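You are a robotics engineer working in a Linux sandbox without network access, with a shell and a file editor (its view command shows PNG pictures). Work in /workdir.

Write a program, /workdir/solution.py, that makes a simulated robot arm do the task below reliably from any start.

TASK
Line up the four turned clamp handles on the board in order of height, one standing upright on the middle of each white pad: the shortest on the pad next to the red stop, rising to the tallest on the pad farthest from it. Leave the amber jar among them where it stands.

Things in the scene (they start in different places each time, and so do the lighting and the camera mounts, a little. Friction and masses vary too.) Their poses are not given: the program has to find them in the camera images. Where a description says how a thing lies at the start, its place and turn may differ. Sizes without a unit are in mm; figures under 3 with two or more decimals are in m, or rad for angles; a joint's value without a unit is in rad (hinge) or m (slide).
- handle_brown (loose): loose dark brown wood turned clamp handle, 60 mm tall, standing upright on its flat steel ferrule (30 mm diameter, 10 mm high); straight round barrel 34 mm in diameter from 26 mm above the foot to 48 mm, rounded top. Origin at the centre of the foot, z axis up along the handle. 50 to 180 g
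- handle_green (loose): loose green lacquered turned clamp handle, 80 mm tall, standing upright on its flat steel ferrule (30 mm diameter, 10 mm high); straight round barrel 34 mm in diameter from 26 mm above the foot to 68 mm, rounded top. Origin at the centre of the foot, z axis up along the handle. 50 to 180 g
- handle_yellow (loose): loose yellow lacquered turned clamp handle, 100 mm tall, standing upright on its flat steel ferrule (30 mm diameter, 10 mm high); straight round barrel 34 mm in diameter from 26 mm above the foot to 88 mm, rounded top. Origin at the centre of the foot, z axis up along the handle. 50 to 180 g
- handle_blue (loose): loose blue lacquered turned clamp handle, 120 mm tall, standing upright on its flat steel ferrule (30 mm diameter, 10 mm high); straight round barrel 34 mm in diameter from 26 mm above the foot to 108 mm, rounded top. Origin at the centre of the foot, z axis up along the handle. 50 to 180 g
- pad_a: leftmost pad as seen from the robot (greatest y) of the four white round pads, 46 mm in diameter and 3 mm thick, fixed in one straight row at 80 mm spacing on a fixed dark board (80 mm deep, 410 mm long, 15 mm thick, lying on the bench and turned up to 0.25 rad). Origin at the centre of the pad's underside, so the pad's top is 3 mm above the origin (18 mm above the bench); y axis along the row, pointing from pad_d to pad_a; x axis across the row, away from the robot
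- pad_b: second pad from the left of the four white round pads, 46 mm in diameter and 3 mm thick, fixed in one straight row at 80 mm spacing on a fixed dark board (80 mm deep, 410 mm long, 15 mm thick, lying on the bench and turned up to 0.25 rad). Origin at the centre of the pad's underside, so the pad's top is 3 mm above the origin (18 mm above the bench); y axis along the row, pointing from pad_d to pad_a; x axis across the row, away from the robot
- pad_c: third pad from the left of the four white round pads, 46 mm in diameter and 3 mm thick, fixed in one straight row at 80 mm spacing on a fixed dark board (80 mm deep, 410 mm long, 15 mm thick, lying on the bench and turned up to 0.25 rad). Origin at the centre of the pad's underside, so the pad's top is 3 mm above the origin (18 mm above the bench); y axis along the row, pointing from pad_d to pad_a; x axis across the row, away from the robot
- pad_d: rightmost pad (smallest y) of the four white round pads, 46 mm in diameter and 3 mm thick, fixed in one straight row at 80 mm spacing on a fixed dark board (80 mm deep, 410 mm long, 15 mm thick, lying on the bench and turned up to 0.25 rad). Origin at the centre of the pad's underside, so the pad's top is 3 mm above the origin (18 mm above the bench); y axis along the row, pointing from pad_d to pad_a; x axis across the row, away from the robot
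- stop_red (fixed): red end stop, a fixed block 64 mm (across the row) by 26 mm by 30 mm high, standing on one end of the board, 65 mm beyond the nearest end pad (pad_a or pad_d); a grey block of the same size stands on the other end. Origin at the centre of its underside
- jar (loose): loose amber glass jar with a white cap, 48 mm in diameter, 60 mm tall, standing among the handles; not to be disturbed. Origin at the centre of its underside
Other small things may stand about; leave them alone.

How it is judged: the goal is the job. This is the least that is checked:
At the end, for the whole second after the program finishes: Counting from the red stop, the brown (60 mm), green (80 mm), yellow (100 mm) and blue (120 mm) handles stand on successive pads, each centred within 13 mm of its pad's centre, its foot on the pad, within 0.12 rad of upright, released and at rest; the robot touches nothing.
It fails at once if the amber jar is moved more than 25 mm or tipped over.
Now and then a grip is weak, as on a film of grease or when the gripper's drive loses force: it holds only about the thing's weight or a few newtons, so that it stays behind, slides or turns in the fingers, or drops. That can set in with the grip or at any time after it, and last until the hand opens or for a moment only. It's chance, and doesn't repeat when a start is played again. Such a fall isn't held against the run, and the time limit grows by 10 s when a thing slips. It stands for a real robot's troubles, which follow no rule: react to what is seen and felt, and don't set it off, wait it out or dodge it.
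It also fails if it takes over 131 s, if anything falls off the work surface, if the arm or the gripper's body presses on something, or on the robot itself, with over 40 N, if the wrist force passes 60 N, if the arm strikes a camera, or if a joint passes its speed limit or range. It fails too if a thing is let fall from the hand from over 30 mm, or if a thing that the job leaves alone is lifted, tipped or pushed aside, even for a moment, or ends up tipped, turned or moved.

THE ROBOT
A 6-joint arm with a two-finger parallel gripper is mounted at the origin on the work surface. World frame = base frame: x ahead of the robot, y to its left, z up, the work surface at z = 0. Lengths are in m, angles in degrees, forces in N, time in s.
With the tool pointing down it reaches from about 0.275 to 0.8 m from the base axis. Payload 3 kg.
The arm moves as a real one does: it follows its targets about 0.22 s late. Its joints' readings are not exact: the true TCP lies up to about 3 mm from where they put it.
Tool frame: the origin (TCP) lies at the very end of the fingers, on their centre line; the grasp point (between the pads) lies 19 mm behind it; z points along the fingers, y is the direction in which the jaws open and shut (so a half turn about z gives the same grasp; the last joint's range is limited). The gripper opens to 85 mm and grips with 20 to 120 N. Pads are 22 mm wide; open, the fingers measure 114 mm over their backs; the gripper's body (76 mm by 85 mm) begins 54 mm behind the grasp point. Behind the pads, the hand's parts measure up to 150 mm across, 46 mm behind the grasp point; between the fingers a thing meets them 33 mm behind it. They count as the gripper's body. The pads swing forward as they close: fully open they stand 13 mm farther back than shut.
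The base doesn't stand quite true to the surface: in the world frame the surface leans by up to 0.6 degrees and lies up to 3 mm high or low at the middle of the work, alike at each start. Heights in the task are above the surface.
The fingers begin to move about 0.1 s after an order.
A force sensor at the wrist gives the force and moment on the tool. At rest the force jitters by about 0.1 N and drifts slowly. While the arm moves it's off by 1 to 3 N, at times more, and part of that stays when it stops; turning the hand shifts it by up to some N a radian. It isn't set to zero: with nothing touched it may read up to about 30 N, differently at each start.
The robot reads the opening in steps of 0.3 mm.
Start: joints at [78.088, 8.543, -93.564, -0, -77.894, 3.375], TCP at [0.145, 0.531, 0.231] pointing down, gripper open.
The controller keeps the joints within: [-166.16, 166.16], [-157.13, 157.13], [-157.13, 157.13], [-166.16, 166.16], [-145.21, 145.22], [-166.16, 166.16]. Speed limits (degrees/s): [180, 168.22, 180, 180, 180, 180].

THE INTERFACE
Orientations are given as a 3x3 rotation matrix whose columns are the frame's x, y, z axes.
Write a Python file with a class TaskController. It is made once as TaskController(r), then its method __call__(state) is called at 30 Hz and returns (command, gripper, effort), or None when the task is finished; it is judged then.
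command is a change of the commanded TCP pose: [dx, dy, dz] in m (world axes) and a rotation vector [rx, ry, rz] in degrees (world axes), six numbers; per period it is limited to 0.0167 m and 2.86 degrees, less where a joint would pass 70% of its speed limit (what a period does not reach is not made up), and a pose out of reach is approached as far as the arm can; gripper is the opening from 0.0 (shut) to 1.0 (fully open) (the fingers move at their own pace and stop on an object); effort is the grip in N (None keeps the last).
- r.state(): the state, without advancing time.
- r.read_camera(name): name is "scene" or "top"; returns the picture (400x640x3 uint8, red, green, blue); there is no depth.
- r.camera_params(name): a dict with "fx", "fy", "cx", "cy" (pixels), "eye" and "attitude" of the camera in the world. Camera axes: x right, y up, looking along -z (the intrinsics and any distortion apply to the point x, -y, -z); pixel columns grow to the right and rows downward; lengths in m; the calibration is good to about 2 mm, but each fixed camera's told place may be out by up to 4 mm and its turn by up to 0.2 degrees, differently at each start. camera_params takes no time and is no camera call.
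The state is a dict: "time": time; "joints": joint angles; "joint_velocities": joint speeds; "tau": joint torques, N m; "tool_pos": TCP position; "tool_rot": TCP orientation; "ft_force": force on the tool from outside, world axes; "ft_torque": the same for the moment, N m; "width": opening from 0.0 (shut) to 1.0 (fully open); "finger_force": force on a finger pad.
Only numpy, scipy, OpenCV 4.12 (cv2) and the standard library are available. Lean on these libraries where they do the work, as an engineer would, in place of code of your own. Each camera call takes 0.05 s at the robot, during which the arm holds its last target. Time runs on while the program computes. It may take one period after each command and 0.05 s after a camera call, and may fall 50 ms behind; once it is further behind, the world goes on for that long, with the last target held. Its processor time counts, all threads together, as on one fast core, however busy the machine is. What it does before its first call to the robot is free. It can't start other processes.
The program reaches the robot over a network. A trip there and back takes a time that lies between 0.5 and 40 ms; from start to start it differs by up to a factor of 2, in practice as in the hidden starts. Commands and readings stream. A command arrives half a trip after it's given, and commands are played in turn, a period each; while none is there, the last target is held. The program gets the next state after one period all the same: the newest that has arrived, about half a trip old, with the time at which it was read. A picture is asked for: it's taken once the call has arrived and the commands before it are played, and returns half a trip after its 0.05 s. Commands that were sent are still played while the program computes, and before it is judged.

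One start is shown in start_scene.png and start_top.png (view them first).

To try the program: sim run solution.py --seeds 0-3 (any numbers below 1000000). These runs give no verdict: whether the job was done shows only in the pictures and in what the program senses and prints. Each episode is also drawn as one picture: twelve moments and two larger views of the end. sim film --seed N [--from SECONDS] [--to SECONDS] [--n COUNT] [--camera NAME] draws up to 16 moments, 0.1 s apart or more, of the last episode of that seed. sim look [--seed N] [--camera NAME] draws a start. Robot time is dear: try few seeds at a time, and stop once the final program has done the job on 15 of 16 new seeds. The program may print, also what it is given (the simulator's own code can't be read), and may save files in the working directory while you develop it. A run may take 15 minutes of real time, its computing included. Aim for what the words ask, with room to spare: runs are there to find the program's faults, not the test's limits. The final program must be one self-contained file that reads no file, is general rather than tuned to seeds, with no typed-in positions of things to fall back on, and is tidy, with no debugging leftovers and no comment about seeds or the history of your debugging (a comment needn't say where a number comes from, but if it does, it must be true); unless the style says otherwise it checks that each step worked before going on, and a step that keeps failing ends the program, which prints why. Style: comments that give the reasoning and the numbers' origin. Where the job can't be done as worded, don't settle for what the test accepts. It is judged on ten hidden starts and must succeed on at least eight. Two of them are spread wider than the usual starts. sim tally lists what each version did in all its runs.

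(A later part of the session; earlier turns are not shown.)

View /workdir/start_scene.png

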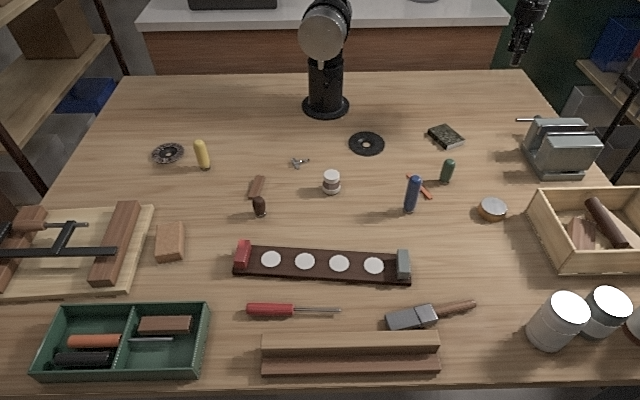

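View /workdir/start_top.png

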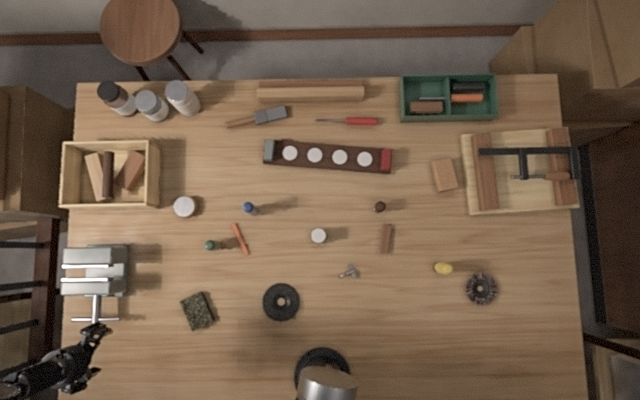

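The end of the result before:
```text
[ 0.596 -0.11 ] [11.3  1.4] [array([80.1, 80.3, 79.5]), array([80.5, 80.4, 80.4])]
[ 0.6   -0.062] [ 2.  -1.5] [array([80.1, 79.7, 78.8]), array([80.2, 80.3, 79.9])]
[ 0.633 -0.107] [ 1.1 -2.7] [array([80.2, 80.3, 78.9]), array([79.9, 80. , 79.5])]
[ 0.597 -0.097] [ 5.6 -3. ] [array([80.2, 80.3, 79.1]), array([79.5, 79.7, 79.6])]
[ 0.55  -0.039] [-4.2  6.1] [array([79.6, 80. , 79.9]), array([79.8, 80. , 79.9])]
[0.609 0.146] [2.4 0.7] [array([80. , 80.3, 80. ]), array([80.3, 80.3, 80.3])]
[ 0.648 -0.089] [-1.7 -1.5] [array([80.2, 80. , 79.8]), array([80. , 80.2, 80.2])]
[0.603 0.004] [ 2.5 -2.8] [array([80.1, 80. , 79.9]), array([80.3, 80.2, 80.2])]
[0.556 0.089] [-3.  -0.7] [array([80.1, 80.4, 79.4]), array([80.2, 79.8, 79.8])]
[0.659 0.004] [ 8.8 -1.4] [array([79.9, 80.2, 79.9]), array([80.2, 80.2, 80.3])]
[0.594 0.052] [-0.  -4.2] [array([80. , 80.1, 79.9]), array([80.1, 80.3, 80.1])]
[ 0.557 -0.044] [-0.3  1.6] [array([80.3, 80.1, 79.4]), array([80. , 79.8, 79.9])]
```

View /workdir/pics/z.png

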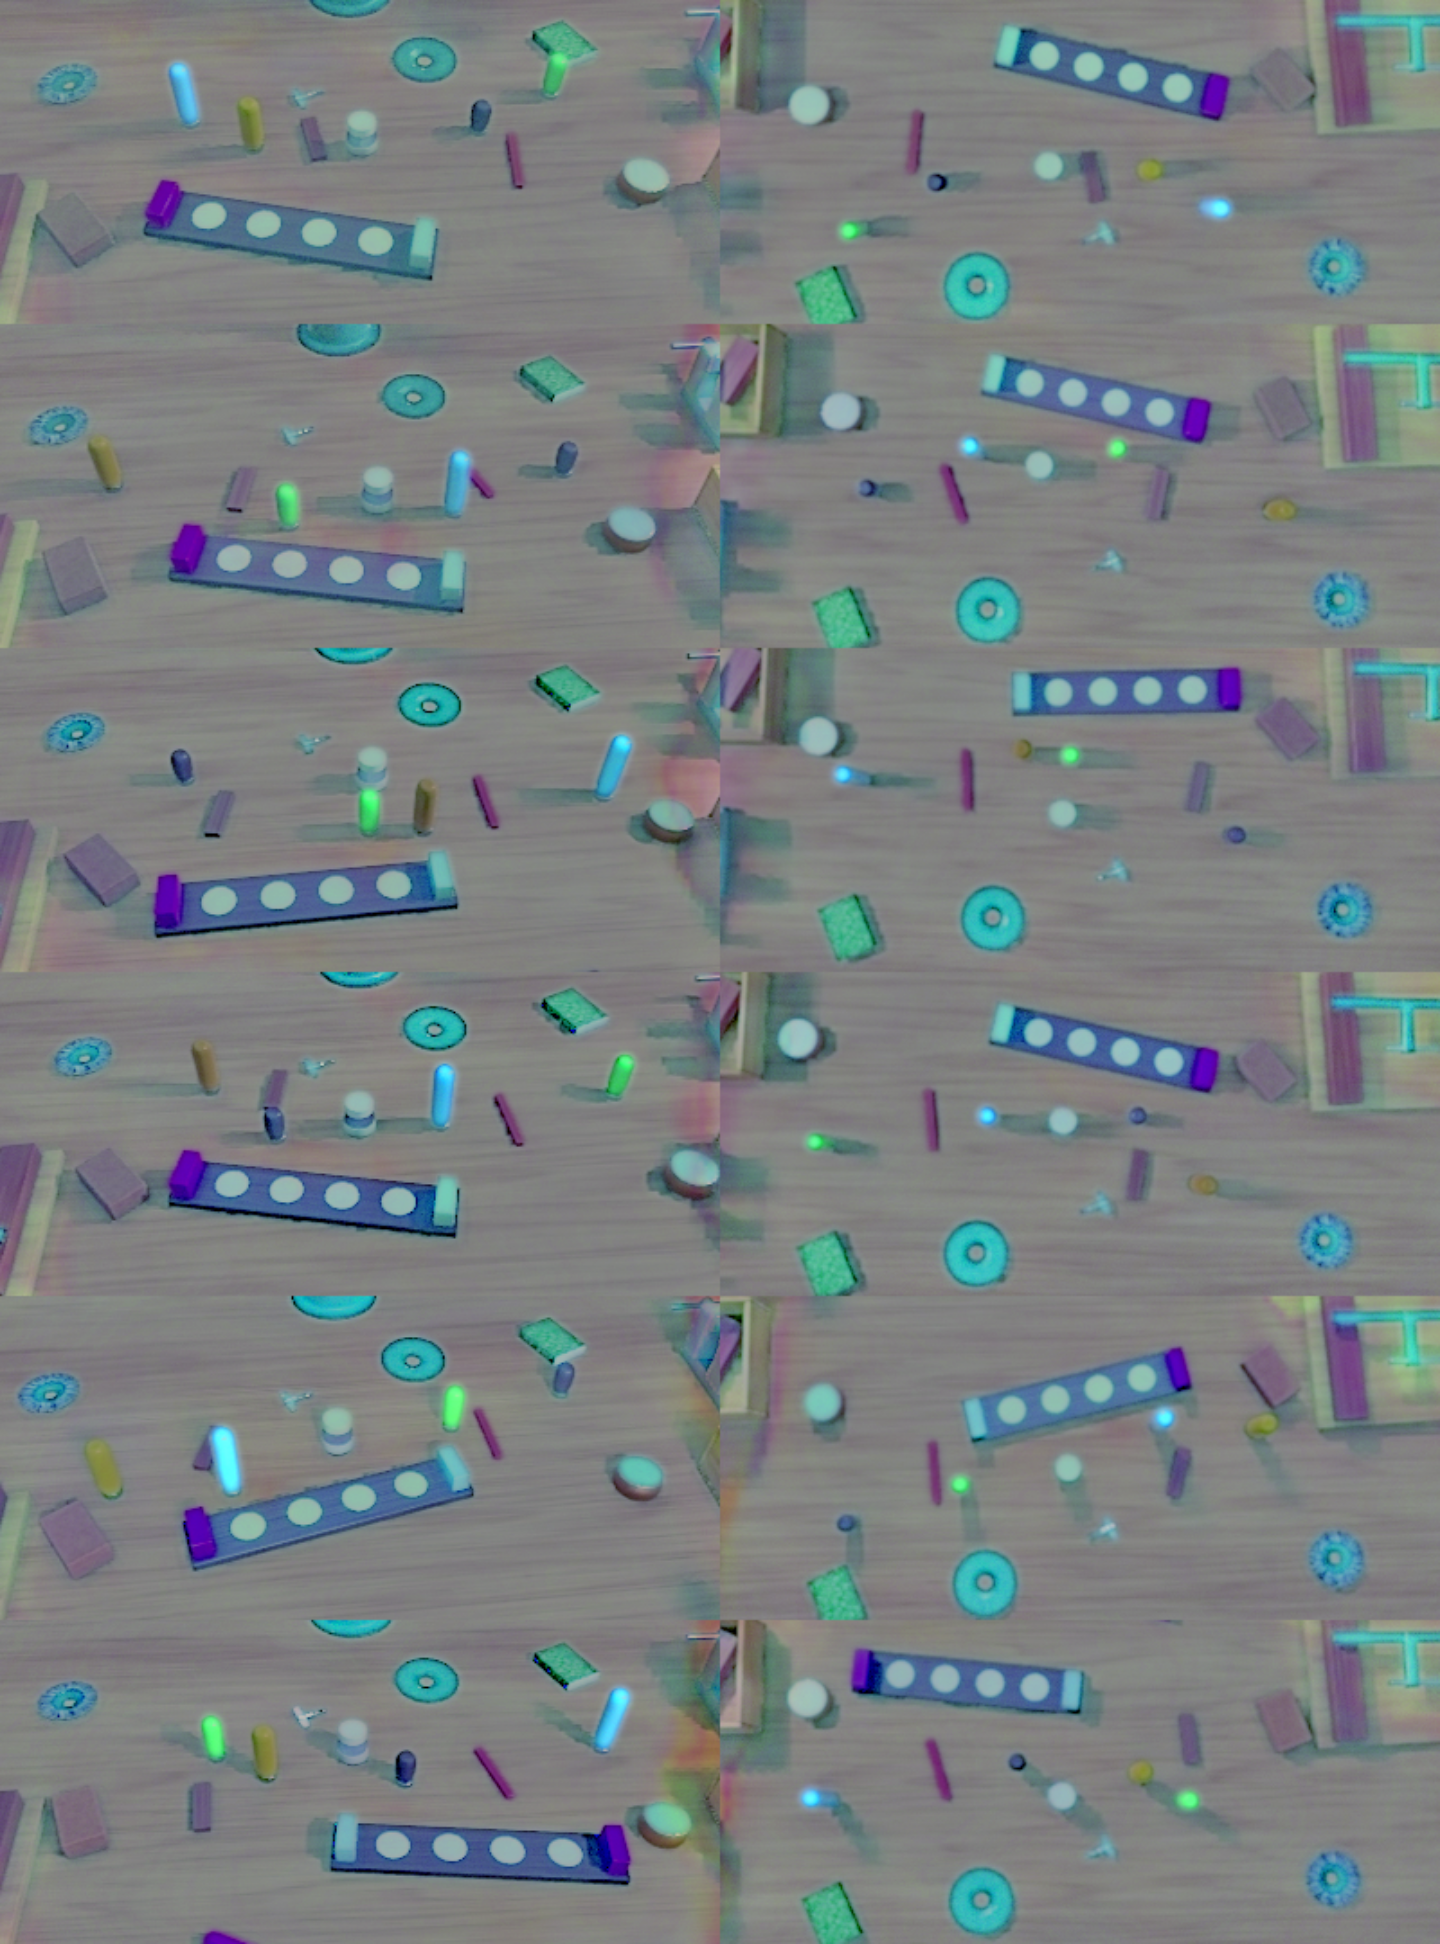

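```bash
cd /workdir; cat > vis.py <<'E'
import cv2, numpy as np
from scipy.optimize import least_squares
from scipy.spatial.transform import Rotation
cv2.setNumThreads(1)
UP=np.array([0.,0,1])
HEIGHTS={"brown":.06,"green":.08,"yellow":.1,"blue":.12}
RADIUS=.017; PAD_TOP=.018; PAD_PITCH=.08; PAD_R=.023
CELL=.002; ORIGIN=np.array([.15,-.6]); SHAPE=(350,600)
def ramp(v,lo,hi): return np.clip((v-lo)/(hi-lo),0,1)
class Camera:
    def __init__(s,p):
        s.K=np.array([[p['fx'],0,p['cx']],[0,p['fy'],p['cy']],[0,0,1]])
        s.R=np.diag([1.,-1,-1])@np.asarray(p['attitude']).T; s.eye=np.array(p['eye'],float); s.bench=None
    def project(s,X):
        q=(X-s.eye)@(s.K@s.R).T
        return q[...,:2]/q[...,2:], s.K[0,0]/q[...,2]
    def back(s,uv,z):
        ray=np.concatenate([uv,np.ones_like(uv[...,:1])],-1)@np.linalg.inv(s.K@s.R).T
        return s.eye+ray*(z-s.eye[2])/ray[...,2:]
    def plan(s,im,z):
        H=s.K@s.R@np.c_[[0,CELL,0],[CELL,0,0],np.r_[ORIGIN,z]-s.eye]
        return cv2.warpPerspective(im,H,SHAPE[::-1],flags=cv2.WARP_INVERSE_MAP|cv2.INTER_LINEAR)
    def tone(s,im):
        if s.bench is None:
            sm=cv2.resize(im.astype(np.uint8),None,fx=.25,fy=.25,interpolation=cv2.INTER_AREA)
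            s.bench=cv2.resize(cv2.medianBlur(sm,21),im.shape[1::-1]).astype(np.float32)
        return np.log((im+4)/(s.bench+4))
def member(t,name):
    r,g,b=cv2.split(t)
    if name=='blue': return ramp(b-r,.55,.95)
    if name=='green': return ramp(g-r,.25,.5)*ramp(b-g,.35,.25)
    if name=='yellow': return ramp(g-b,.08,.28)*ramp(r-g,.25,.15)
    return ramp(g,-.35,-.75)*ramp(g-r,.17,.07)*ramp(r-g,.5,.35)
def sample(m,uv):
    return cv2.remap(m,uv.astype(np.float32),None,cv2.INTER_LINEAR)
def stencil():
    ins=[(t,0,w) for t in (0,.25,.5,.75,1) for w in (-.55,0,.55)]+[(0,-.55,0),(1,.55,0)]
    out=[(t,0,w) for t in (0,.33,.67,1) for w in (-1.5,1.5)]+[(t,(2*t-1)*1.5*np.cos(a),1.5*np.sin(a)) for t in (0,1) for a in (-.8,0,.8)]
    return np.array(ins+out),np.r_[np.full(len(ins),1/len(ins)),np.full(len(out),-1/len(out))]
ST,W=stencil()
def score(cam,m,foot,axis,h):
    p0,k=cam.project(foot+axis*.026);p1,_=cam.project(foot+axis*(h-RADIUS))
    d=p1-p0;u=d/(np.linalg.norm(d,axis=1,keepdims=True)+1e-9)*(k*RADIUS)[:,None];n=u[:,::-1]*[1,-1]
    uv=p0[:,None]+ST[:,0,None]*d[:,None]+ST[:,1,None]*u[:,None]+ST[:,2,None]*n[:,None]
    return sample(m,uv)@W
if __name__=='__main__':
  import pickle,glob
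  for f in sorted(glob.glob('data/p*.pkl')):
    d=pickle.load(open(f,'rb'))
    cams=[Camera(d[n][0]) for n in('top','scene')];T=[c.tone(np.mean(d[n][1],0,dtype=np.float32)) for c,n in zip(cams,('top','scene'))]
    g=np.stack(np.meshgrid(np.arange(.2,.75,.004),np.arange(-.45,.45,.004),[0.]),-1).reshape(-1,3)
    for name,h in HEIGHTS.items():
        sc=[score(c,member(t,name),g,UP,h) for c,t in zip(cams,T)];s=np.mean(sc,0);i=s.argmax()
        s2=np.where(np.linalg.norm(g-g[i],axis=1)>.05,s,0);j=s2.argmax()
        col=[]
        for c,t in zip(cams,T):
            uv=c.project(g[i]+UP*np.linspace(.03,h-.02,5)[:,None])[0];r,gg,b=sample(t,uv[None])[0].mean(0);col.append(np.round([gg,gg-r,b-gg],2))
        print(name.ljust(7),g[i,:2].round(3),np.round([sc[0][i],sc[1][i]],2),'2nd',s2[j].round(2),g[j,:2].round(2),*col)
E
python3 vis.py | sort -s -k1,1
```

```text
blue    [ 0.36  -0.282] [0.35 0.  ] 2nd 0.02 [ 0.24 -0.3 ] [-0.23  0.32  0.48] [-0.74  0.08  0.24]
blue    [0.508 0.15 ] [0.27 0.  ] 2nd 0.01 [0.4  0.18] [-0.56  0.3   0.46] [-0.7   0.11  0.26]
blue    [0.46 0.37] [0.09 0.07] 2nd 0.04 [0.37 0.43] [-0.68  0.12  0.28] [-0.98  0.15  0.31]
blue    [0.46  0.106] [0.31 0.06] 2nd 0.05 [0.38 0.13] [-0.73  0.25  0.5 ] [-0.98  0.16  0.38]
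blue    [ 0.5   -0.186] [0.37 0.59] 2nd 0.15 [ 0.45 -0.19] [-0.51  0.32  0.53] [-0.4   0.37  0.52]
blue    [0.4   0.394] [0.19 0.19] 2nd 0.08 [0.35 0.41] [-0.7   0.2   0.41] [-0.52  0.24  0.45]
blue    [0.524 0.042] [0.01 0.  ] 2nd 0.0 [ 0.2  -0.45] [-0.36  0.12  0.27] [-0.86  0.03  0.16]
blue    [ 0.364 -0.278] [0.39 0.01] 2nd 0.02 [ 0.25 -0.29] [-0.32  0.32  0.51] [-0.9   0.04  0.19]
blue    [ 0.404 -0.318] [0.2 0. ] 2nd 0.01 [ 0.3  -0.34] [-0.36  0.26  0.42] [-0.82  0.05  0.17]
blue    [ 0.308 -0.354] [0.33 0.32] 2nd 0.1 [ 0.26 -0.37] [-0.3   0.29  0.48] [-0.62  0.28  0.45]
blue    [ 0.456 -0.194] [0.36 0.  ] 2nd 0.01 [ 0.36 -0.19] [-0.3   0.3   0.52] [-0.72  0.04  0.12]
blue    [ 0.388 -0.402] [0.27 0.4 ] 2nd 0.13 [ 0.34 -0.43] [-0.41  0.25  0.46] [-0.61  0.3   0.48]
brown   [0.4   0.186] [0.89 0.91] 2nd 0.77 [0.62 0.04] [-0.98 -0.12 -0.01] [-1.05 -0.12 -0.07]
brown   [0.428 0.334] [0.86 0.94] 2nd 0.78 [0.63 0.09] [-0.76 -0.08  0.04] [-0.95 -0.11 -0.04]
brown   [ 0.38  -0.302] [0.96 0.88] 2nd 0.79 [0.63 0.05] [-0.73 -0.11  0.05] [-1.12 -0.18 -0.05]
brown   [ 0.472 -0.154] [0.87 0.95] 2nd 0.8 [0.62 0.06] [-0.72 -0.09  0.07] [-1.1  -0.14 -0.01]
brown   [0.328 0.358] [0.92 0.82] 2nd 0.69 [0.5  0.11] [-0.93 -0.1  -0.  ] [-0.67 -0.07  0.05]
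brown   [0.46  0.054] [0.99 0.93] 2nd 0.81 [ 0.59 -0.01] [-0.79 -0.09  0.04] [-1.28 -0.22 -0.08]
brown   [0.364 0.374] [0.93 0.95] 2nd 0.62 [0.25 0.07] [-0.76 -0.06  0.01] [-0.85 -0.07 -0.02]
brown   [0.488 0.118] [0.94 0.99] 2nd 0.66 [0.63 0.16] [-0.72 -0.1   0.04] [-1.16 -0.14 -0.05]
brown   [0.452 0.062] [0.99 0.94] 2nd 0.65 [ 0.58 -0.07] [-0.79 -0.12  0.05] [-1.   -0.12 -0.03]
brown   [0.496 0.046] [0.94 0.86] 2nd 0.8 [ 0.67 -0.15] [-0.74 -0.09  0.05] [-1.2  -0.22 -0.04]
brown   [0.404 0.326] [0.84 0.93] 2nd 0.66 [0.64 0.21] [-0.72 -0.05  0.03] [-0.87 -0.08 -0.03]
brown   [ 0.432 -0.066] [0.84 0.93] 2nd 0.76 [ 0.54 -0.2 ] [-0.69 -0.05  0.06] [-1.12 -0.15 -0.04]
green   [0.32  0.334] [ 0.16 -0.  ] 2nd 0.01 [0.26 0.34] [-0.32  0.33  0.04] [-0.71  0.12 -0.09]
green   [ 0.508 -0.098] [0.23 0.01] 2nd 0.01 [ 0.45 -0.1 ] [-0.04  0.34  0.05] [-0.53  0.21 -0.03]
green   [ 0.512 -0.006] [0.21 0.07] 2nd 0.03 [ 0.46 -0.  ] [-0.22  0.34  0.06] [-0.72  0.26 -0.05]
green   [0.408 0.402] [0.07 0.04] 2nd 0.03 [0.36 0.42] [-0.63  0.19 -0.05] [-0.8   0.2  -0.09]
green   [0.396 0.162] [0.16 0.27] 2nd 0.03 [0.35 0.18] [-0.27  0.33  0.05] [-0.18  0.35  0.01]
green   [ 0.388 -0.238] [0.27 0.22] 2nd 0.02 [ 0.34 -0.25] [-0.24  0.37  0.06] [-0.35  0.34 -0.  ]
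green   [ 0.42  -0.154] [0.03 0.01] 2nd 0.0 [ 0.37 -0.16] [-0.35  0.2  -0.  ] [-0.72  0.2  -0.03]
green   [ 0.468 -0.078] [0.25 0.  ] 2nd 0.01 [ 0.42 -0.07] [-0.29  0.37  0.08] [-0.82  0.13 -0.04]
green   [0.38 0.33] [0.16 0.  ] 2nd 0.0 [ 0.2  -0.45] [-0.39  0.32  0.02] [-0.66  0.14 -0.05]
green   [0.352 0.382] [0.2  0.08] 2nd 0.05 [0.3 0.4] [-0.37  0.32  0.03] [-0.41  0.29 -0.01]
green   [0.484 0.018] [0.1 0. ] 2nd 0.0 [0.44 0.03] [-0.19  0.3   0.06] [-0.63  0.15 -0.03]
green   [0.292 0.302] [0.12 0.05] 2nd 0.04 [0.24 0.32] [-0.53  0.31  0.03] [-0.7   0.25 -0.03]
yellow  [ 0.42  -0.174] [0.7  0.62] 2nd 0.17 [ 0.37 -0.18] [ 0.23  0.06 -0.24] [-0.31 -0.04 -0.26]
yellow  [ 0.4   -0.382] [0.48 0.56] 2nd 0.12 [ 0.35 -0.4 ] [ 0.17  0.02 -0.19] [-0.14 -0.04 -0.2 ]
yellow  [0.524 0.07 ] [0.64 0.64] 2nd 0.15 [0.47 0.08] [-0.   -0.03 -0.18] [-0.63 -0.14 -0.29]
yellow  [ 0.352 -0.266] [0.41 0.58] 2nd 0.14 [0.42 0.38] [ 0.08 -0.02 -0.18] [-0.3  -0.09 -0.22]
yellow  [ 0.48  -0.362] [0.63 0.55] 2nd 0.15 [ 0.53 -0.35] [ 0.1   0.04 -0.22] [ 0.2   0.03 -0.19]
yellow  [ 0.44  -0.158] [0.67 0.75] 2nd 0.14 [ 0.5  -0.15] [ 0.19  0.04 -0.25] [ 0.02 -0.   -0.24]
yellow  [ 0.52  -0.402] [0.57 0.78] 2nd 0.15 [ 0.56 -0.38] [ 0.08 -0.01 -0.22] [-0.47 -0.08 -0.27]
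yellow  [0.44  0.206] [0.67 0.43] 2nd 0.12 [0.49 0.19] [-0.08 -0.01 -0.22] [-0.42 -0.07 -0.16]
yellow  [ 0.496 -0.166] [0.62 0.63] 2nd 0.11 [ 0.55 -0.15] [ 0.18  0.05 -0.24] [-0.37 -0.05 -0.25]
yellow  [ 0.512 -0.122] [0.56 0.66] 2nd 0.13 [ 0.46 -0.13] [ 0.13  0.02 -0.21] [-0.17 -0.04 -0.22]
yellow  [ 0.508 -0.214] [0.47 0.53] 2nd 0.08 [ 0.56 -0.2 ] [ 0.26  0.07 -0.19] [-0.19  0.   -0.22]
yellow  [0.432 0.062] [0.74 0.7 ] 2nd 0.12 [0.38 0.07] [-0.18 -0.02 -0.22] [-0.52 -0.1  -0.27]
```

```bash
cd /workdir; cat > t.py <<'E'
from vis import *
import pickle,glob
fs=sorted(glob.glob('data/p*.pkl'))
d=pickle.load(open(fs[6],'rb'))
im=np.mean(d['scene'][1],0)
print(im[205,326:343].round().astype(int))
rows=[]
P={'blue':[(.36,-.282),(.508,.15),(.46,.37),(.46,.106),(.5,-.186),(.4,.394),(.524,.042),(.364,-.278),(.404,-.318),(.308,-.354),(.456,-.194),(.388,-.402)],
'green':[(.32,.334),(.508,-.098),(.512,-.006),(.408,.402),(.396,.162),(.388,-.238),(.42,-.154),(.468,-.078),(.38,.33),(.352,.382),(.484,.018),(.292,.302)]}
for name in P:
  for n in ('top','scene'):
    row=[]
    for f,p in zip(fs,P[name]):
        d=pickle.load(open(f,'rb'));c=Camera(d[n][0]);u,v=c.project(np.r_[p,.05])[0].round().astype(int)
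        row.append(cv2.resize(np.mean(d[n][1],0).astype(np.uint8)[v-26:v+26,u-13:u+13,::-1],None,fx=5,fy=5,interpolation=0))
    rows.append(np.hstack(row))
cv2.imwrite('pics/z.png',np.vstack(rows))
E
python3 t.py
```

View /workdir/pics/z.png

```text
[[145 125 109]
 [122 104  92]
 [ 76  62  53]
 [ 63  51  46]
 [ 60  51  48]
 [ 59  51  50]
 [ 58  50  50]
 [ 57  49  49]
 [ 59  51  51]
 [ 61  53  53]
 [ 58  50  49]
 [ 59  50  48]
 [ 58  47  43]
 [ 71  57  50]
 [117 100  89]
 [145 124 110]
 [143 121 103]]
```

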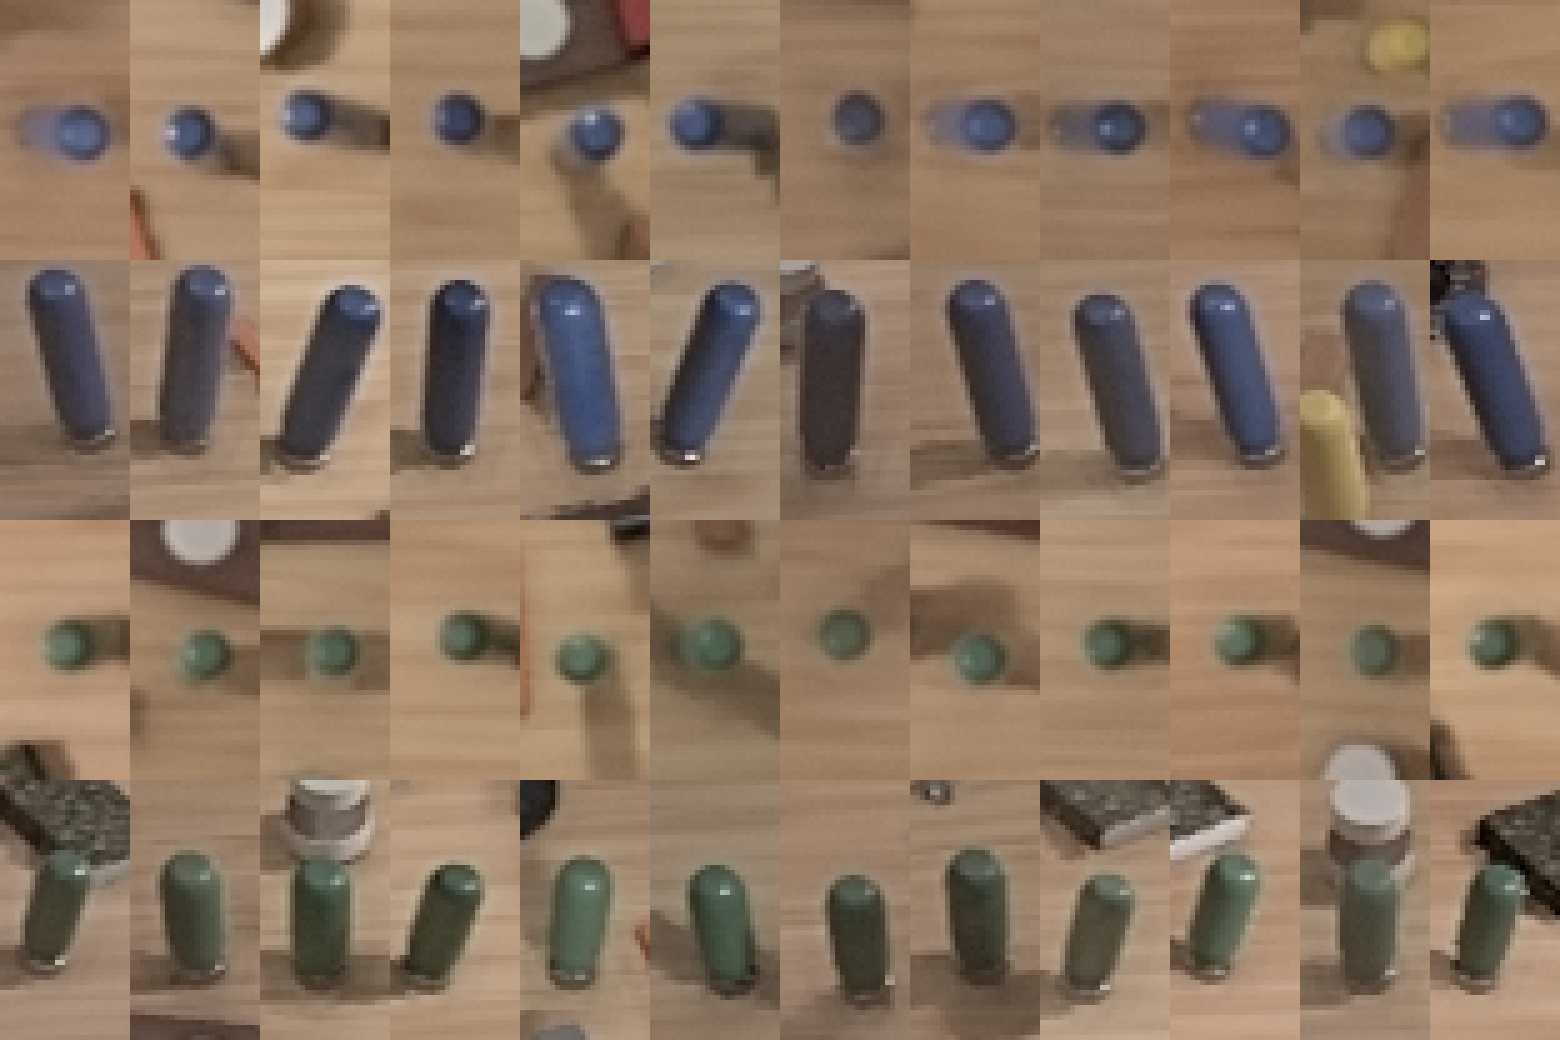

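```bash
cd /workdir; cat > p1_head.py <<'E'
"""Stand four clamp handles on the board's pads, in order of height from the red stop.

The program runs one loop: look with both cameras, take a handle that is not yet right,
put it on its pad, look again.  Whatever happened in between (a handle stayed behind,
slid, fell over, landed off centre) shows in the next look and is dealt with there.

Lengths are in m and angles in rad unless said otherwise.  Sizes of things and of the
hand are those of the task sheet; the other numbers are explained where they stand.
"""
from dataclasses import dataclass

import cv2
import numpy as np
from scipy.optimize import least_squares
from scipy.sparse import coo_matrix
from scipy.sparse.csgraph import dijkstra
from scipy.spatial.transform import Rotation

cv2.setNumThreads(1)  # all threads' time is charged, so more of them gain nothing

UP = np.array([0.0, 0.0, 1.0])

# The things, from the task sheet.  HEIGHTS is in the order wanted from the red stop.
HEIGHTS = {"brown": 0.060, "green": 0.080, "yellow": 0.100, "blue": 0.120}
RADIUS, BARREL_START, DOME = 0.017, 0.026, 0.012
FERRULE_RADIUS, FERRULE_HEIGHT = 0.015, 0.010
PAD_RADIUS, PAD_TOP = 0.023, 0.018
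PAD_OFFSETS = 0.080 * np.array([-1.5, -0.5, 0.5, 1.5])
BOARD_HALF, BOARD_TOP = np.array([0.040, 0.205]), 0.015
STOP_OFFSET, STOP_HALF, STOP_TOP = 0.185, np.array([0.032, 0.013]), 0.045
JAR_RADIUS, JAR_HEIGHT = 0.024, 0.060


class Failure(Exception):
    """The job cannot go on; the message says why."""


def ramp(value, zero, one):
    """A soft threshold: 0 at `zero`, 1 at `one`."""
    return np.clip((value - zero) / (one - zero), 0, 1)


def unit(v):
    return v / (np.linalg.norm(v, axis=-1, keepdims=True) + 1e-12)


def heading(angle):
    """Level unit vector(s) at `angle` from the x axis."""
    return np.stack([np.cos(angle), np.sin(angle), np.zeros_like(angle)], axis=-1)


def lattice(*axes):
    """All combinations of the given values, one per row."""
    return np.stack(np.meshgrid(*axes, indexing="ij"), axis=-1).reshape(-1, len(axes))


E
cat > p2_vis.py <<'E'
# ---------------------------------------------------------------------------- seeing

# Plan views (rows along x, columns along y) cover the arm's reach in front of the base.
# Their cells are a little finer than the cameras' pixels, which span 2.5 to 3 mm.
CELL, PLAN_CORNER, PLAN_SHAPE = 0.002, np.array([0.10, -0.65]), (375, 650)


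def plan_xy(cell):
    return PLAN_CORNER + CELL * np.asarray(cell)


def plan_cell(xy):
    return np.rint((xy - PLAN_CORNER) / CELL).astype(int)


def sample(image, pixels):
    """Interpolate an image at an (n, m, 2) array of pixel positions."""
    return cv2.remap(image, pixels.astype(np.float32), None, cv2.INTER_LINEAR)


class Camera:
    """A fixed pinhole camera and its latest picture.

    The picture is kept as `tone`: per channel, the log of its ratio to the bare bench's
    colour at that place.  That takes out the light's strength and colour, and a shadow
    then lowers all three channels alike.
    """

    def __init__(self, params):
        intrinsics = np.array([[params["fx"], 0, params["cx"]],
                               [0, params["fy"], params["cy"]], [0, 0, 1]])
        self.matrix = intrinsics @ np.diag([1, -1, -1]) @ np.transpose(params["attitude"])
        self.focal = params["fx"]
        self.eye = np.array(params["eye"], float)
        self.bench = self.tone = self.edges = None
        self.empty = None  # tone of the scene without the handles

    def take(self, pictures):
        picture = np.mean(pictures, axis=0, dtype=np.float32)
        if self.bench is None:
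            # A median over 84 pixels (about 250 mm) is wider than anything in the work area.
            small = cv2.resize(pictures[0], None, fx=0.25, fy=0.25, interpolation=cv2.INTER_AREA)
            self.bench = cv2.resize(cv2.medianBlur(small, 21), picture.shape[1::-1]) + np.float32(4)
        self.tone = cv2.log((picture + 4) / self.bench)  # the 4 tames noise in the blacks
        # For outlines hue counts three times as much as brightness: shadows have none.
        self.edges = cv2.transform(self.tone, np.array([[1 / 3, 1 / 3, 1 / 3], [3, -3, 0], [0, 3, -3]]))

    def project(self, points):
        """Pixel positions of world points, and the pixels per metre there."""
        q = (points - self.eye) @ self.matrix.T
        return q[..., :2] / q[..., 2:], self.focal / q[..., 2]

    def plan(self, image, z):
        """The image redrawn as a plan of the level plane at height z."""
        to_plane = np.column_stack([[0, CELL, 0], [CELL, 0, 0], np.append(PLAN_CORNER, z) - self.eye])
        return cv2.warpPerspective(image, self.matrix @ to_plane, PLAN_SHAPE[::-1],
                                   flags=cv2.WARP_INVERSE_MAP | cv2.INTER_LINEAR)

    def white_discs(self, radius, z):
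        """Plan of how much more white a disc at height z is than the 8 mm ring around it."""
        reach = round((radius + 0.008) / CELL)
        distance = CELL * np.hypot(*np.mgrid[-reach:reach + 1, -reach:reach + 1])
        disc = ramp(distance, radius + CELL / 2, radius - CELL / 2)
        ring = (1 - disc) * (distance <= reach * CELL)
        # White differs most from wood in the blue channel.
        return cv2.filter2D(self.plan(self.tone[..., 2], z), -1, disc / disc.sum() - ring / ring.sum())

    def colour_map(self, name):
        """How well each pixel (0 to 1) suits a handle's colour and differs from the empty scene.

        The limits are wide round tones measured on the handles; glare can wash the blue
        out to nearly brown, so colour only proposes and the outline decides.
        """
        r, g, b = cv2.split(self.tone)
        if name == "blue":
            suits = ramp(b - g, 0.06, 0.16) * ramp(r, -0.15, -0.35)
        elif name == "green":
            suits = ramp(g - r, 0.05, 0.14) * ramp(b - g, 0.20, 0.10) * ramp(r, -0.1, -0.3)
        elif name == "yellow":
            suits = ramp(g - b, 0.06, 0.18) * ramp(r - g, 0.28, 0.18)
        else:
            suits = (ramp(g, -0.35, -0.65) * ramp(g - r, 0.10, 0.0) * ramp(r - g, 0.5, 0.35)
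                     * ramp(b - g, 0.20, 0.12))
        if self.empty is not None:
            change = cv2.transform(cv2.absdiff(self.tone, self.empty), np.ones((1, 3)))
            suits = suits * ramp(change, 0.12, 0.30)
        return suits

    def around(self, feet, axes, height, stencil):
        """Pixels at `stencil` points of the outlines of handles in many poses.

        A handle's picture is close to a capsule's.  A stencil row is (share of the way
        along the capsule's spine, radii onward, radii sideways).
        """
        start, scale = self.project(feet + axes * BARREL_START)
        end, end_scale = self.project(feet + axes * (height - RADIUS + 0.001))
        share, onward, sideways = stencil.T[:, None, :, None]
        radius = RADIUS * (scale[:, None, None] * (1 - share) + end_scale[:, None, None] * share)
        spine = (end - start)[:, None]
        along = unit(spine)
        return start[:, None] + share * spine + radius * (onward * along + sideways * along[..., ::-1] * [1, -1])

    def fill_score(self, colours, feet, axes, height):
        """Colour inside the outline less colour just outside it: 1 at best."""
        inside = sample(colours, self.around(feet, axes, height, INSIDE))
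        outside = sample(colours, self.around(feet, axes, height, RIM * [1, 1.5, 1.5]))
        return inside.mean(axis=1) - outside.mean(axis=1)

    def edge_score(self, feet, axes, height):
        """Contrast across the outline, a pixel or so to each side.

        The root keeps one strong edge from outvoting the rest of the outline.
        """
        inner, outer = (sample(self.edges, self.around(feet, axes, height, FINE_RIM * [1, k, k]))
                        for k in (0.8, 1.15))
        return np.sqrt(np.linalg.norm(inner - outer, axis=2)).mean(axis=1)


def rim_stencil(count):
    """Points on a capsule's outline: `count` on each side and on each round end."""
    arc = np.linspace(-1.1, 1.1, count)
    return np.array([(s, 0, side) for s in np.linspace(0, 1, count) for side in (-1, 1)]
                    + [(s, (2 * s - 1) * np.cos(a), np.sin(a)) for s in (0, 1) for a in arc])


RIM, FINE_RIM = rim_stencil(3), rim_stencil(9)
INSIDE = np.vstack([RIM * [1, 0.55, 0.55], [(0.25, 0, 0), (0.75, 0, 0)]])


@dataclass
class Board:
    centre: np.ndarray  # on the bench, under the middle of the row
    row: np.ndarray     # unit vector along the row, away from the red stop

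    @property
    def across(self):
        return np.cross(self.row, UP)

    def pad(self, name):
        """Middle of the top of the pad on which a handle belongs."""
        return self.centre + self.row * PAD_OFFSETS[list(HEIGHTS).index(name)] + UP * PAD_TOP

    def floor(self, points):
        """Height of what a thing at these places would rest on: bench, or board and pads."""
        local = (points - self.centre) @ np.column_stack([self.across, self.row])
        return PAD_TOP * np.all(np.abs(local) < BOARD_HALF, axis=-1)


@dataclass
class Handle:
    name: str
    foot: np.ndarray
    axis: np.ndarray  # unit vector from the foot to the top
    score: float = 0.0

    @property
    def height(self):
        return HEIGHTS[self.name]

    @property
    def upright(self):
        return self.axis[2] > 0.9

    def at(self, distance):
        return self.foot + np.multiply.outer(distance, self.axis)


def find_row(camera):
    """Centre (x, y) and turn of the row of four pads, as one camera sees it."""
    discs = camera.white_discs(PAD_RADIUS, PAD_TOP)

    def contrasts(poses):
        row = heading(poses[:, 2] + np.pi / 2)[:, None, :2]
        pads = poses[:, None, :2] + PAD_OFFSETS[:, None] * row
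        return sample(discs, ((pads - PLAN_CORNER) / CELL)[..., ::-1])

    # Try each clear disc as the row's first pad, over more than the board's 0.25 rad of turn.
    peaks = plan_xy(np.argwhere((discs == cv2.dilate(discs, np.ones((15, 15)))) & (discs > 0.4)))
    turns = np.linspace(-0.6, 0.6, 121)
    poses = np.array([[*(peak - PAD_OFFSETS[0] * heading(turn + np.pi / 2)[:2]), turn]
                      for peak in peaks for turn in turns]).reshape(-1, 3)
    # White on the dark board gives a contrast of about 1, white on the bench half of that.
    weakest = contrasts(poses).min(axis=1) if len(poses) else np.zeros(1)
    if weakest.max() < 0.4:
        raise Failure("the row of four white pads is not to be seen")
    steps = np.linspace(-1, 1, 13)
    poses = poses[weakest.argmax()] + lattice(0.003 * steps, 0.003 * steps, 0.02 * steps)
    # The mean of the near-best poses resolves finer than the plan's cells.
    total = contrasts(poses).mean(axis=1)
    return np.average(poses, axis=0, weights=ramp(total, 0.92 * total.max(), total.max()))


class Scene:
    """What the two cameras know: the board, the jar, the handles and the clutter."""

    def __init__(self, top, front):
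        self.top, self.front = self.cameras = top, front
        self.board = self.find_board()
        self.jar = self.find_jar()
        self.handles = {}
        for name in HEIGHTS:
            handle = self.search(name, moved=False)
            if handle is None:
                raise Failure(f"the {name} handle is not to be seen")
            self.handles[name] = handle
        for camera in self.cameras:
            camera.empty = camera.tone.copy()
            for handle in self.handles.values():
                ends, scale = camera.project(handle.at([0.008, handle.height - RADIUS]))
                cv2.line(camera.empty, *np.rint(ends).astype(int).tolist(), (0, 0, 0),
                         round(2.4 * RADIUS * scale[1]))

    def find_board(self):
        # The cameras' errors set their views of the row up to about 10 mm apart.  The mean
        # is the better guess, and each camera is shifted to agree with it.
        seen = np.array([find_row(camera) for camera in self.cameras])
        if np.linalg.norm(seen[0, :2] - seen[1, :2]) > 0.03:
            raise Failure("the cameras disagree on where the board is")
        x, y, turn = seen.mean(axis=0)
        for camera, pose in zip(self.cameras, seen):
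            camera.eye[:2] += (x, y) - pose[:2]
        centre, row = np.array([x, y, 0]), heading(turn + np.pi / 2)
        redness = np.zeros(2)
        for camera in self.cameras:
            stops = centre + UP * STOP_TOP + np.outer([-1, 1], row * STOP_OFFSET)
            strip = np.outer(np.linspace(-0.02, 0.02, 9), np.cross(row, UP))
            tone = sample(camera.tone, camera.project(stops[:, None] + strip)[0]).mean(axis=1)
            redness += (tone[:, 0] - tone[:, 1]) / 2
        if abs(redness[0] - redness[1]) < 0.25:
            raise Failure("cannot tell the red stop from the grey one")
        return Board(centre, row if redness[0] > redness[1] else -row)

    def find_jar(self):
        """The jar's cap is the one white disc off the board that both cameras see 60 mm up."""
        top, front = (camera.white_discs(JAR_RADIUS - 0.002, JAR_HEIGHT) for camera in self.cameras)
        both = np.minimum(top, front) + 0.5 * top
        cells = np.argwhere(both > 0.15)
        places = np.column_stack([plan_xy(cells), np.zeros(len(cells))])
        scores = both[tuple(cells.T)] * (self.board.floor(places) == 0) * within_reach(places)
        if not scores.any():
            raise Failure("the jar is not to be seen")
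        self.jar_score = scores.max(), scores[np.linalg.norm(places-places[scores.argmax()],axis=1)>.04].max(initial=0)
        return places[scores.argmax()]

    def rest_poses(self, name, poses, lying):
        """Feet and axes of a handle at rest, from rows of (x, y, direction) of its middle."""
        middle = poses * [1, 1, 0]
        if not lying:
            return middle + np.outer(self.board.floor(middle), UP), np.tile(UP, (len(poses), 1))
        axes = heading(poses[:, 2])
        middle[:, 2] = self.board.floor(middle) + RADIUS
        return middle - axes * HEIGHTS[name] / 2, axes

    def fit(self, name, pose, lying, colours):
        """Slide an outline from a rough pose onto the pictures' edges, and score the result."""
        height, steps = HEIGHTS[name], np.linspace(-1, 1, 7)
        for span in (0.006, 0.002):
            turns = steps * span / height * 3 if lying else [0]
            poses = pose + lattice(steps * span, steps * span, turns)
            feet, axes = self.rest_poses(name, poses, lying)
            edge = np.mean([camera.edge_score(feet, axes, height) for camera in self.cameras], axis=0)
            fill = np.mean([camera.fill_score(c, feet, axes, height)
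                            for camera, c in zip(self.cameras, colours)], axis=0)
            best = (edge + 0.3 * fill).argmax()
            pose = poses[best]
        return Handle(name, feet[best], axes[best], edge[best] * fill[best])

    def search(self, name, moved):
        """Look for a handle all over the bench; one that has been moved may also be lying."""
        colours = [camera.colour_map(name) for camera in self.cameras]
        height, found = HEIGHTS[name], []
        for lying in (False, True) if moved else (False,):
            # Only places with the right colour in the top view are worth trying.
            plan = self.top.plan(colours[0], RADIUS if lying else height - RADIUS)
            places = plan_xy(2 * np.argwhere(cv2.blur(plan, (9, 9))[::2, ::2] > 0.3))
            places = np.column_stack([places, np.zeros(len(places))])
            places = places[within_reach(places, margin=0.05) & (moved | (self.board.floor(places) == 0))]
            turns = np.arange(0, 2 * np.pi, np.pi / 8) if lying else [0]
            poses = (places[:, None] + np.outer(turns, UP)).reshape(-1, 3)[:30000]  # cv2.remap's limit
            if not len(poses):
                continue
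            feet, axes = self.rest_poses(name, poses, lying)
            fill = np.mean([camera.fill_score(c, feet, axes, height)
                            for camera, c in zip(self.cameras, colours)], axis=0)
            for _ in range(3):
                pose = poses[fill.argmax()]
                found.append(self.fit(name, pose, lying, colours))
                fill[np.linalg.norm(poses[:, :2] - pose[:2], axis=1) < 0.02] = -1
        self.found = found
        best = max(found, key=lambda handle: handle.score, default=None)
        return best if best and best.score > SEEN else None


SEEN = 0.15


def within_reach(points, margin=0.0):
    distance = np.linalg.norm(points[..., :2], axis=-1)
    return (distance > 0.275 - margin) & (distance < 0.8 + margin)


E
cat > t.py <<'E'
exec(open('p1_head.py').read()+open('p2_vis.py').read())
import pickle,glob,time
rows=[]
for f in sorted(glob.glob('data/p*.pkl')):
    d=pickle.load(open(f,'rb'));t0=time.process_time()
    cams=[Camera(d[n][0]) for n in('top','scene')]
    for c,n in zip(cams,('top','scene')): c.take(d[n][1][:2])
    s=Scene(*cams);t1=time.process_time()-t0
    print('t %.2f'%t1,s.board.centre.round(4),s.board.row.round(2),s.jar.round(3),np.round(s.jar_score,2))
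    for c in cams:c.empty=None
    for n in HEIGHTS:
        h=s.search(n,False);o=[x.score for x in s.found if np.linalg.norm(x.foot-h.foot)>.015]
        print('   ',n,h.foot.round(4),round(h.score,2),np.round(o,2))
    row=[]
    for c,n in zip(cams,('top','scene')):
        im=cv2.resize(d[n][1][0][...,::-1],None,fx=4,fy=4,interpolation=cv2.INTER_CUBIC)
        for h in s.handles.values():
            for p in c.around(h.foot[None],h.axis[None],h.height,FINE_RIM)[0]: cv2.circle(im,np.rint(p*4+1.5).astype(int).tolist(),1,(0,0,255),-1)
        for p in [h.at(h.height/2) for h in s.handles.values()]+[s.jar+UP*.06,s.board.pad('brown')]:
            u,v=np.rint(c.project(p)[0]*4+1.5).astype(int);cv2.circle(im,(u,v),2,(255,0,255),-1);row.append(im[v-80:v+80,u-60:u+60])
    rows.append(np.hstack(row))
cv2.imwrite('pics/z.png',np.vstack(rows))
E
python3 t.py
```

View /workdir/pics/z.png

```text
t 0.49 [ 0.5907 -0.1108  0.    ] [0.24 0.97 0.  ] [0.424 0.    0.   ] [0.57 0.31]
    brown [0.398  0.1907 0.    ] 0.92 [0.18 0.2 ]
    green [0.318  0.3287 0.    ] 0.48 [0.29 0.24]
    yellow [ 0.4167 -0.172   0.    ] 0.54 [0.08]
    blue [ 0.3533 -0.2773  0.    ] 0.74 [0.15]
t 0.96 [ 0.5989 -0.0614  0.    ] [0.21 0.98 0.  ] [0.472 0.034 0.   ] [0.69 0.38]
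    brown [0.4287 0.3353 0.    ] 0.68 [0.21 0.18]
    green [ 0.504  -0.1013  0.    ] 0.57 [0.29]
    yellow [ 0.4    -0.3807  0.    ] 0.47 [0.1]
    blue [0.498  0.1487 0.    ] 0.67 [0.19 0.16]
t 0.60 [ 0.6322 -0.1051  0.    ] [-0.04  1.    0.  ] [0.41  0.002 0.   ] [0.54 0.48]
    brown [ 0.3793 -0.2993  0.    ] 0.8 [0.24 0.22]
    green [ 0.5087 -0.0093  0.    ] 0.68 [0.3]
    yellow [0.516 0.07  0.   ] 0.54 [0.07 0.1 ]
    blue [0.464 0.364 0.   ] 0.63 [0.23 0.25]
t 0.74 [ 0.5936 -0.0949  0.    ] [0.2  0.98 0.  ] [ 0.458 -0.022  0.   ] [0.6  0.44]
    brown [ 0.4687 -0.1527  0.    ] 0.75 [0.22 0.22]
    green [0.4127 0.3927 0.    ] 0.57 [0.37 0.17]
    yellow [ 0.3507 -0.266   0.    ] 0.42 [0.09]
    blue [0.4593 0.1027 0.    ] 0.8 [0.27 0.21]
t 0.64 [ 0.5515 -0.0424  0.    ] [-0.22  0.97  0.  ] [ 0.42  -0.024  0.   ] [0.48 0.35]
    brown [0.3307 0.3593 0.    ] 0.65 [0.29 0.21]
    green [0.394 0.16  0.   ] 0.67 [0.33 0.17]
    yellow [ 0.4833 -0.358   0.    ] 0.47 [0.08]
    blue [ 0.4987 -0.1853  0.    ] 0.78 [0.23 0.2 ]
t 0.74 [0.6077 0.1455 0.    ] [-0.11 -0.99 -0.  ] [ 0.402 -0.02   0.   ] [0.63 0.44]
    brown [0.4587 0.0573 0.    ] 0.97 [0.3]
    green [ 0.3907 -0.2367  0.    ] 0.72 [0.29]
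    yellow [ 0.4373 -0.1553  0.    ] 0.53 []
    blue [0.4013 0.386  0.    ] 0.72 [0.25 0.23]
t 0.49 [ 0.6489 -0.0885  0.    ] [-0.06 -1.   -0.  ] [0.422 0.018 0.   ] [0.48 0.42]
    brown [0.3633 0.376  0.    ] 0.77 [0.24 0.28]
    green [ 0.4293 -0.15    0.    ] 0.66 [0.24 0.11]
    yellow [ 0.5187 -0.3993  0.    ] 0.55 [0.12]
    blue [0.5273 0.0327 0.    ] 0.59 [0.1]
t 0.54 [0.6016 0.0057 0.    ] [0.14 0.99 0.  ] [ 0.486 -0.01   0.   ] [0.61 0.28]
    brown [0.482  0.1193 0.    ] 0.89 [0.17 0.18]
    green [ 0.4633 -0.078   0.    ] 0.63 [0.31 0.15]
    yellow [0.4367 0.206  0.    ] 0.48 [0.1]
    blue [ 0.3653 -0.2693  0.    ] 0.75 [0.13]
t 0.49 [0.557  0.0892 0.    ] [ 0.14 -0.99 -0.  ] [ 0.454 -0.04   0.   ] [0.51 0.46]
    brown [0.4547 0.062  0.    ] 0.96 [0.22 0.23]
    green [0.3867 0.324  0.    ] 0.48 [0.21 0.16]
    yellow [ 0.498  -0.1633  0.    ] 0.54 []
    blue [ 0.4087 -0.3073  0.    ] 0.69 [0.18 0.18]
t 0.55 [0.6546 0.005  0.    ] [ 0.14 -0.99 -0.  ] [ 0.408 -0.006  0.   ] [0.61 0.51]
    brown [0.4933 0.0447 0.    ] 1.03 [0.19]
    green [0.354  0.3753 0.    ] 0.58 [0.24 0.29]
    yellow [ 0.5087 -0.122   0.    ] 0.51 [0.12]
    blue [ 0.308  -0.3527  0.    ] 0.81 [0.23 0.19]
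t 0.47 [0.5936 0.0539 0.    ] [0.18 0.98 0.  ] [0.406 0.022 0.   ] [0.64 0.33]
    brown [0.4027 0.328  0.    ] 0.74 [0.25 0.18]
    green [0.4853 0.0153 0.    ] 0.56 [0.25 0.14]
    yellow [ 0.5107 -0.2133  0.    ] 0.5 [0.04]
    blue [ 0.4547 -0.186   0.    ] 0.65 [0.14]
t 0.71 [ 0.5566 -0.0449  0.    ] [-0.23 -0.97 -0.  ] [ 0.41  -0.128  0.   ] [0.56 0.42]
    brown [ 0.432  -0.0627  0.    ] 0.67 [0.27]
    green [0.296  0.2993 0.    ] 0.62 [0.41 0.2 ]
    yellow [0.434 0.066 0.   ] 0.57 [0.11]
    blue [ 0.3947 -0.3973  0.    ] 0.75 [0.23]
```

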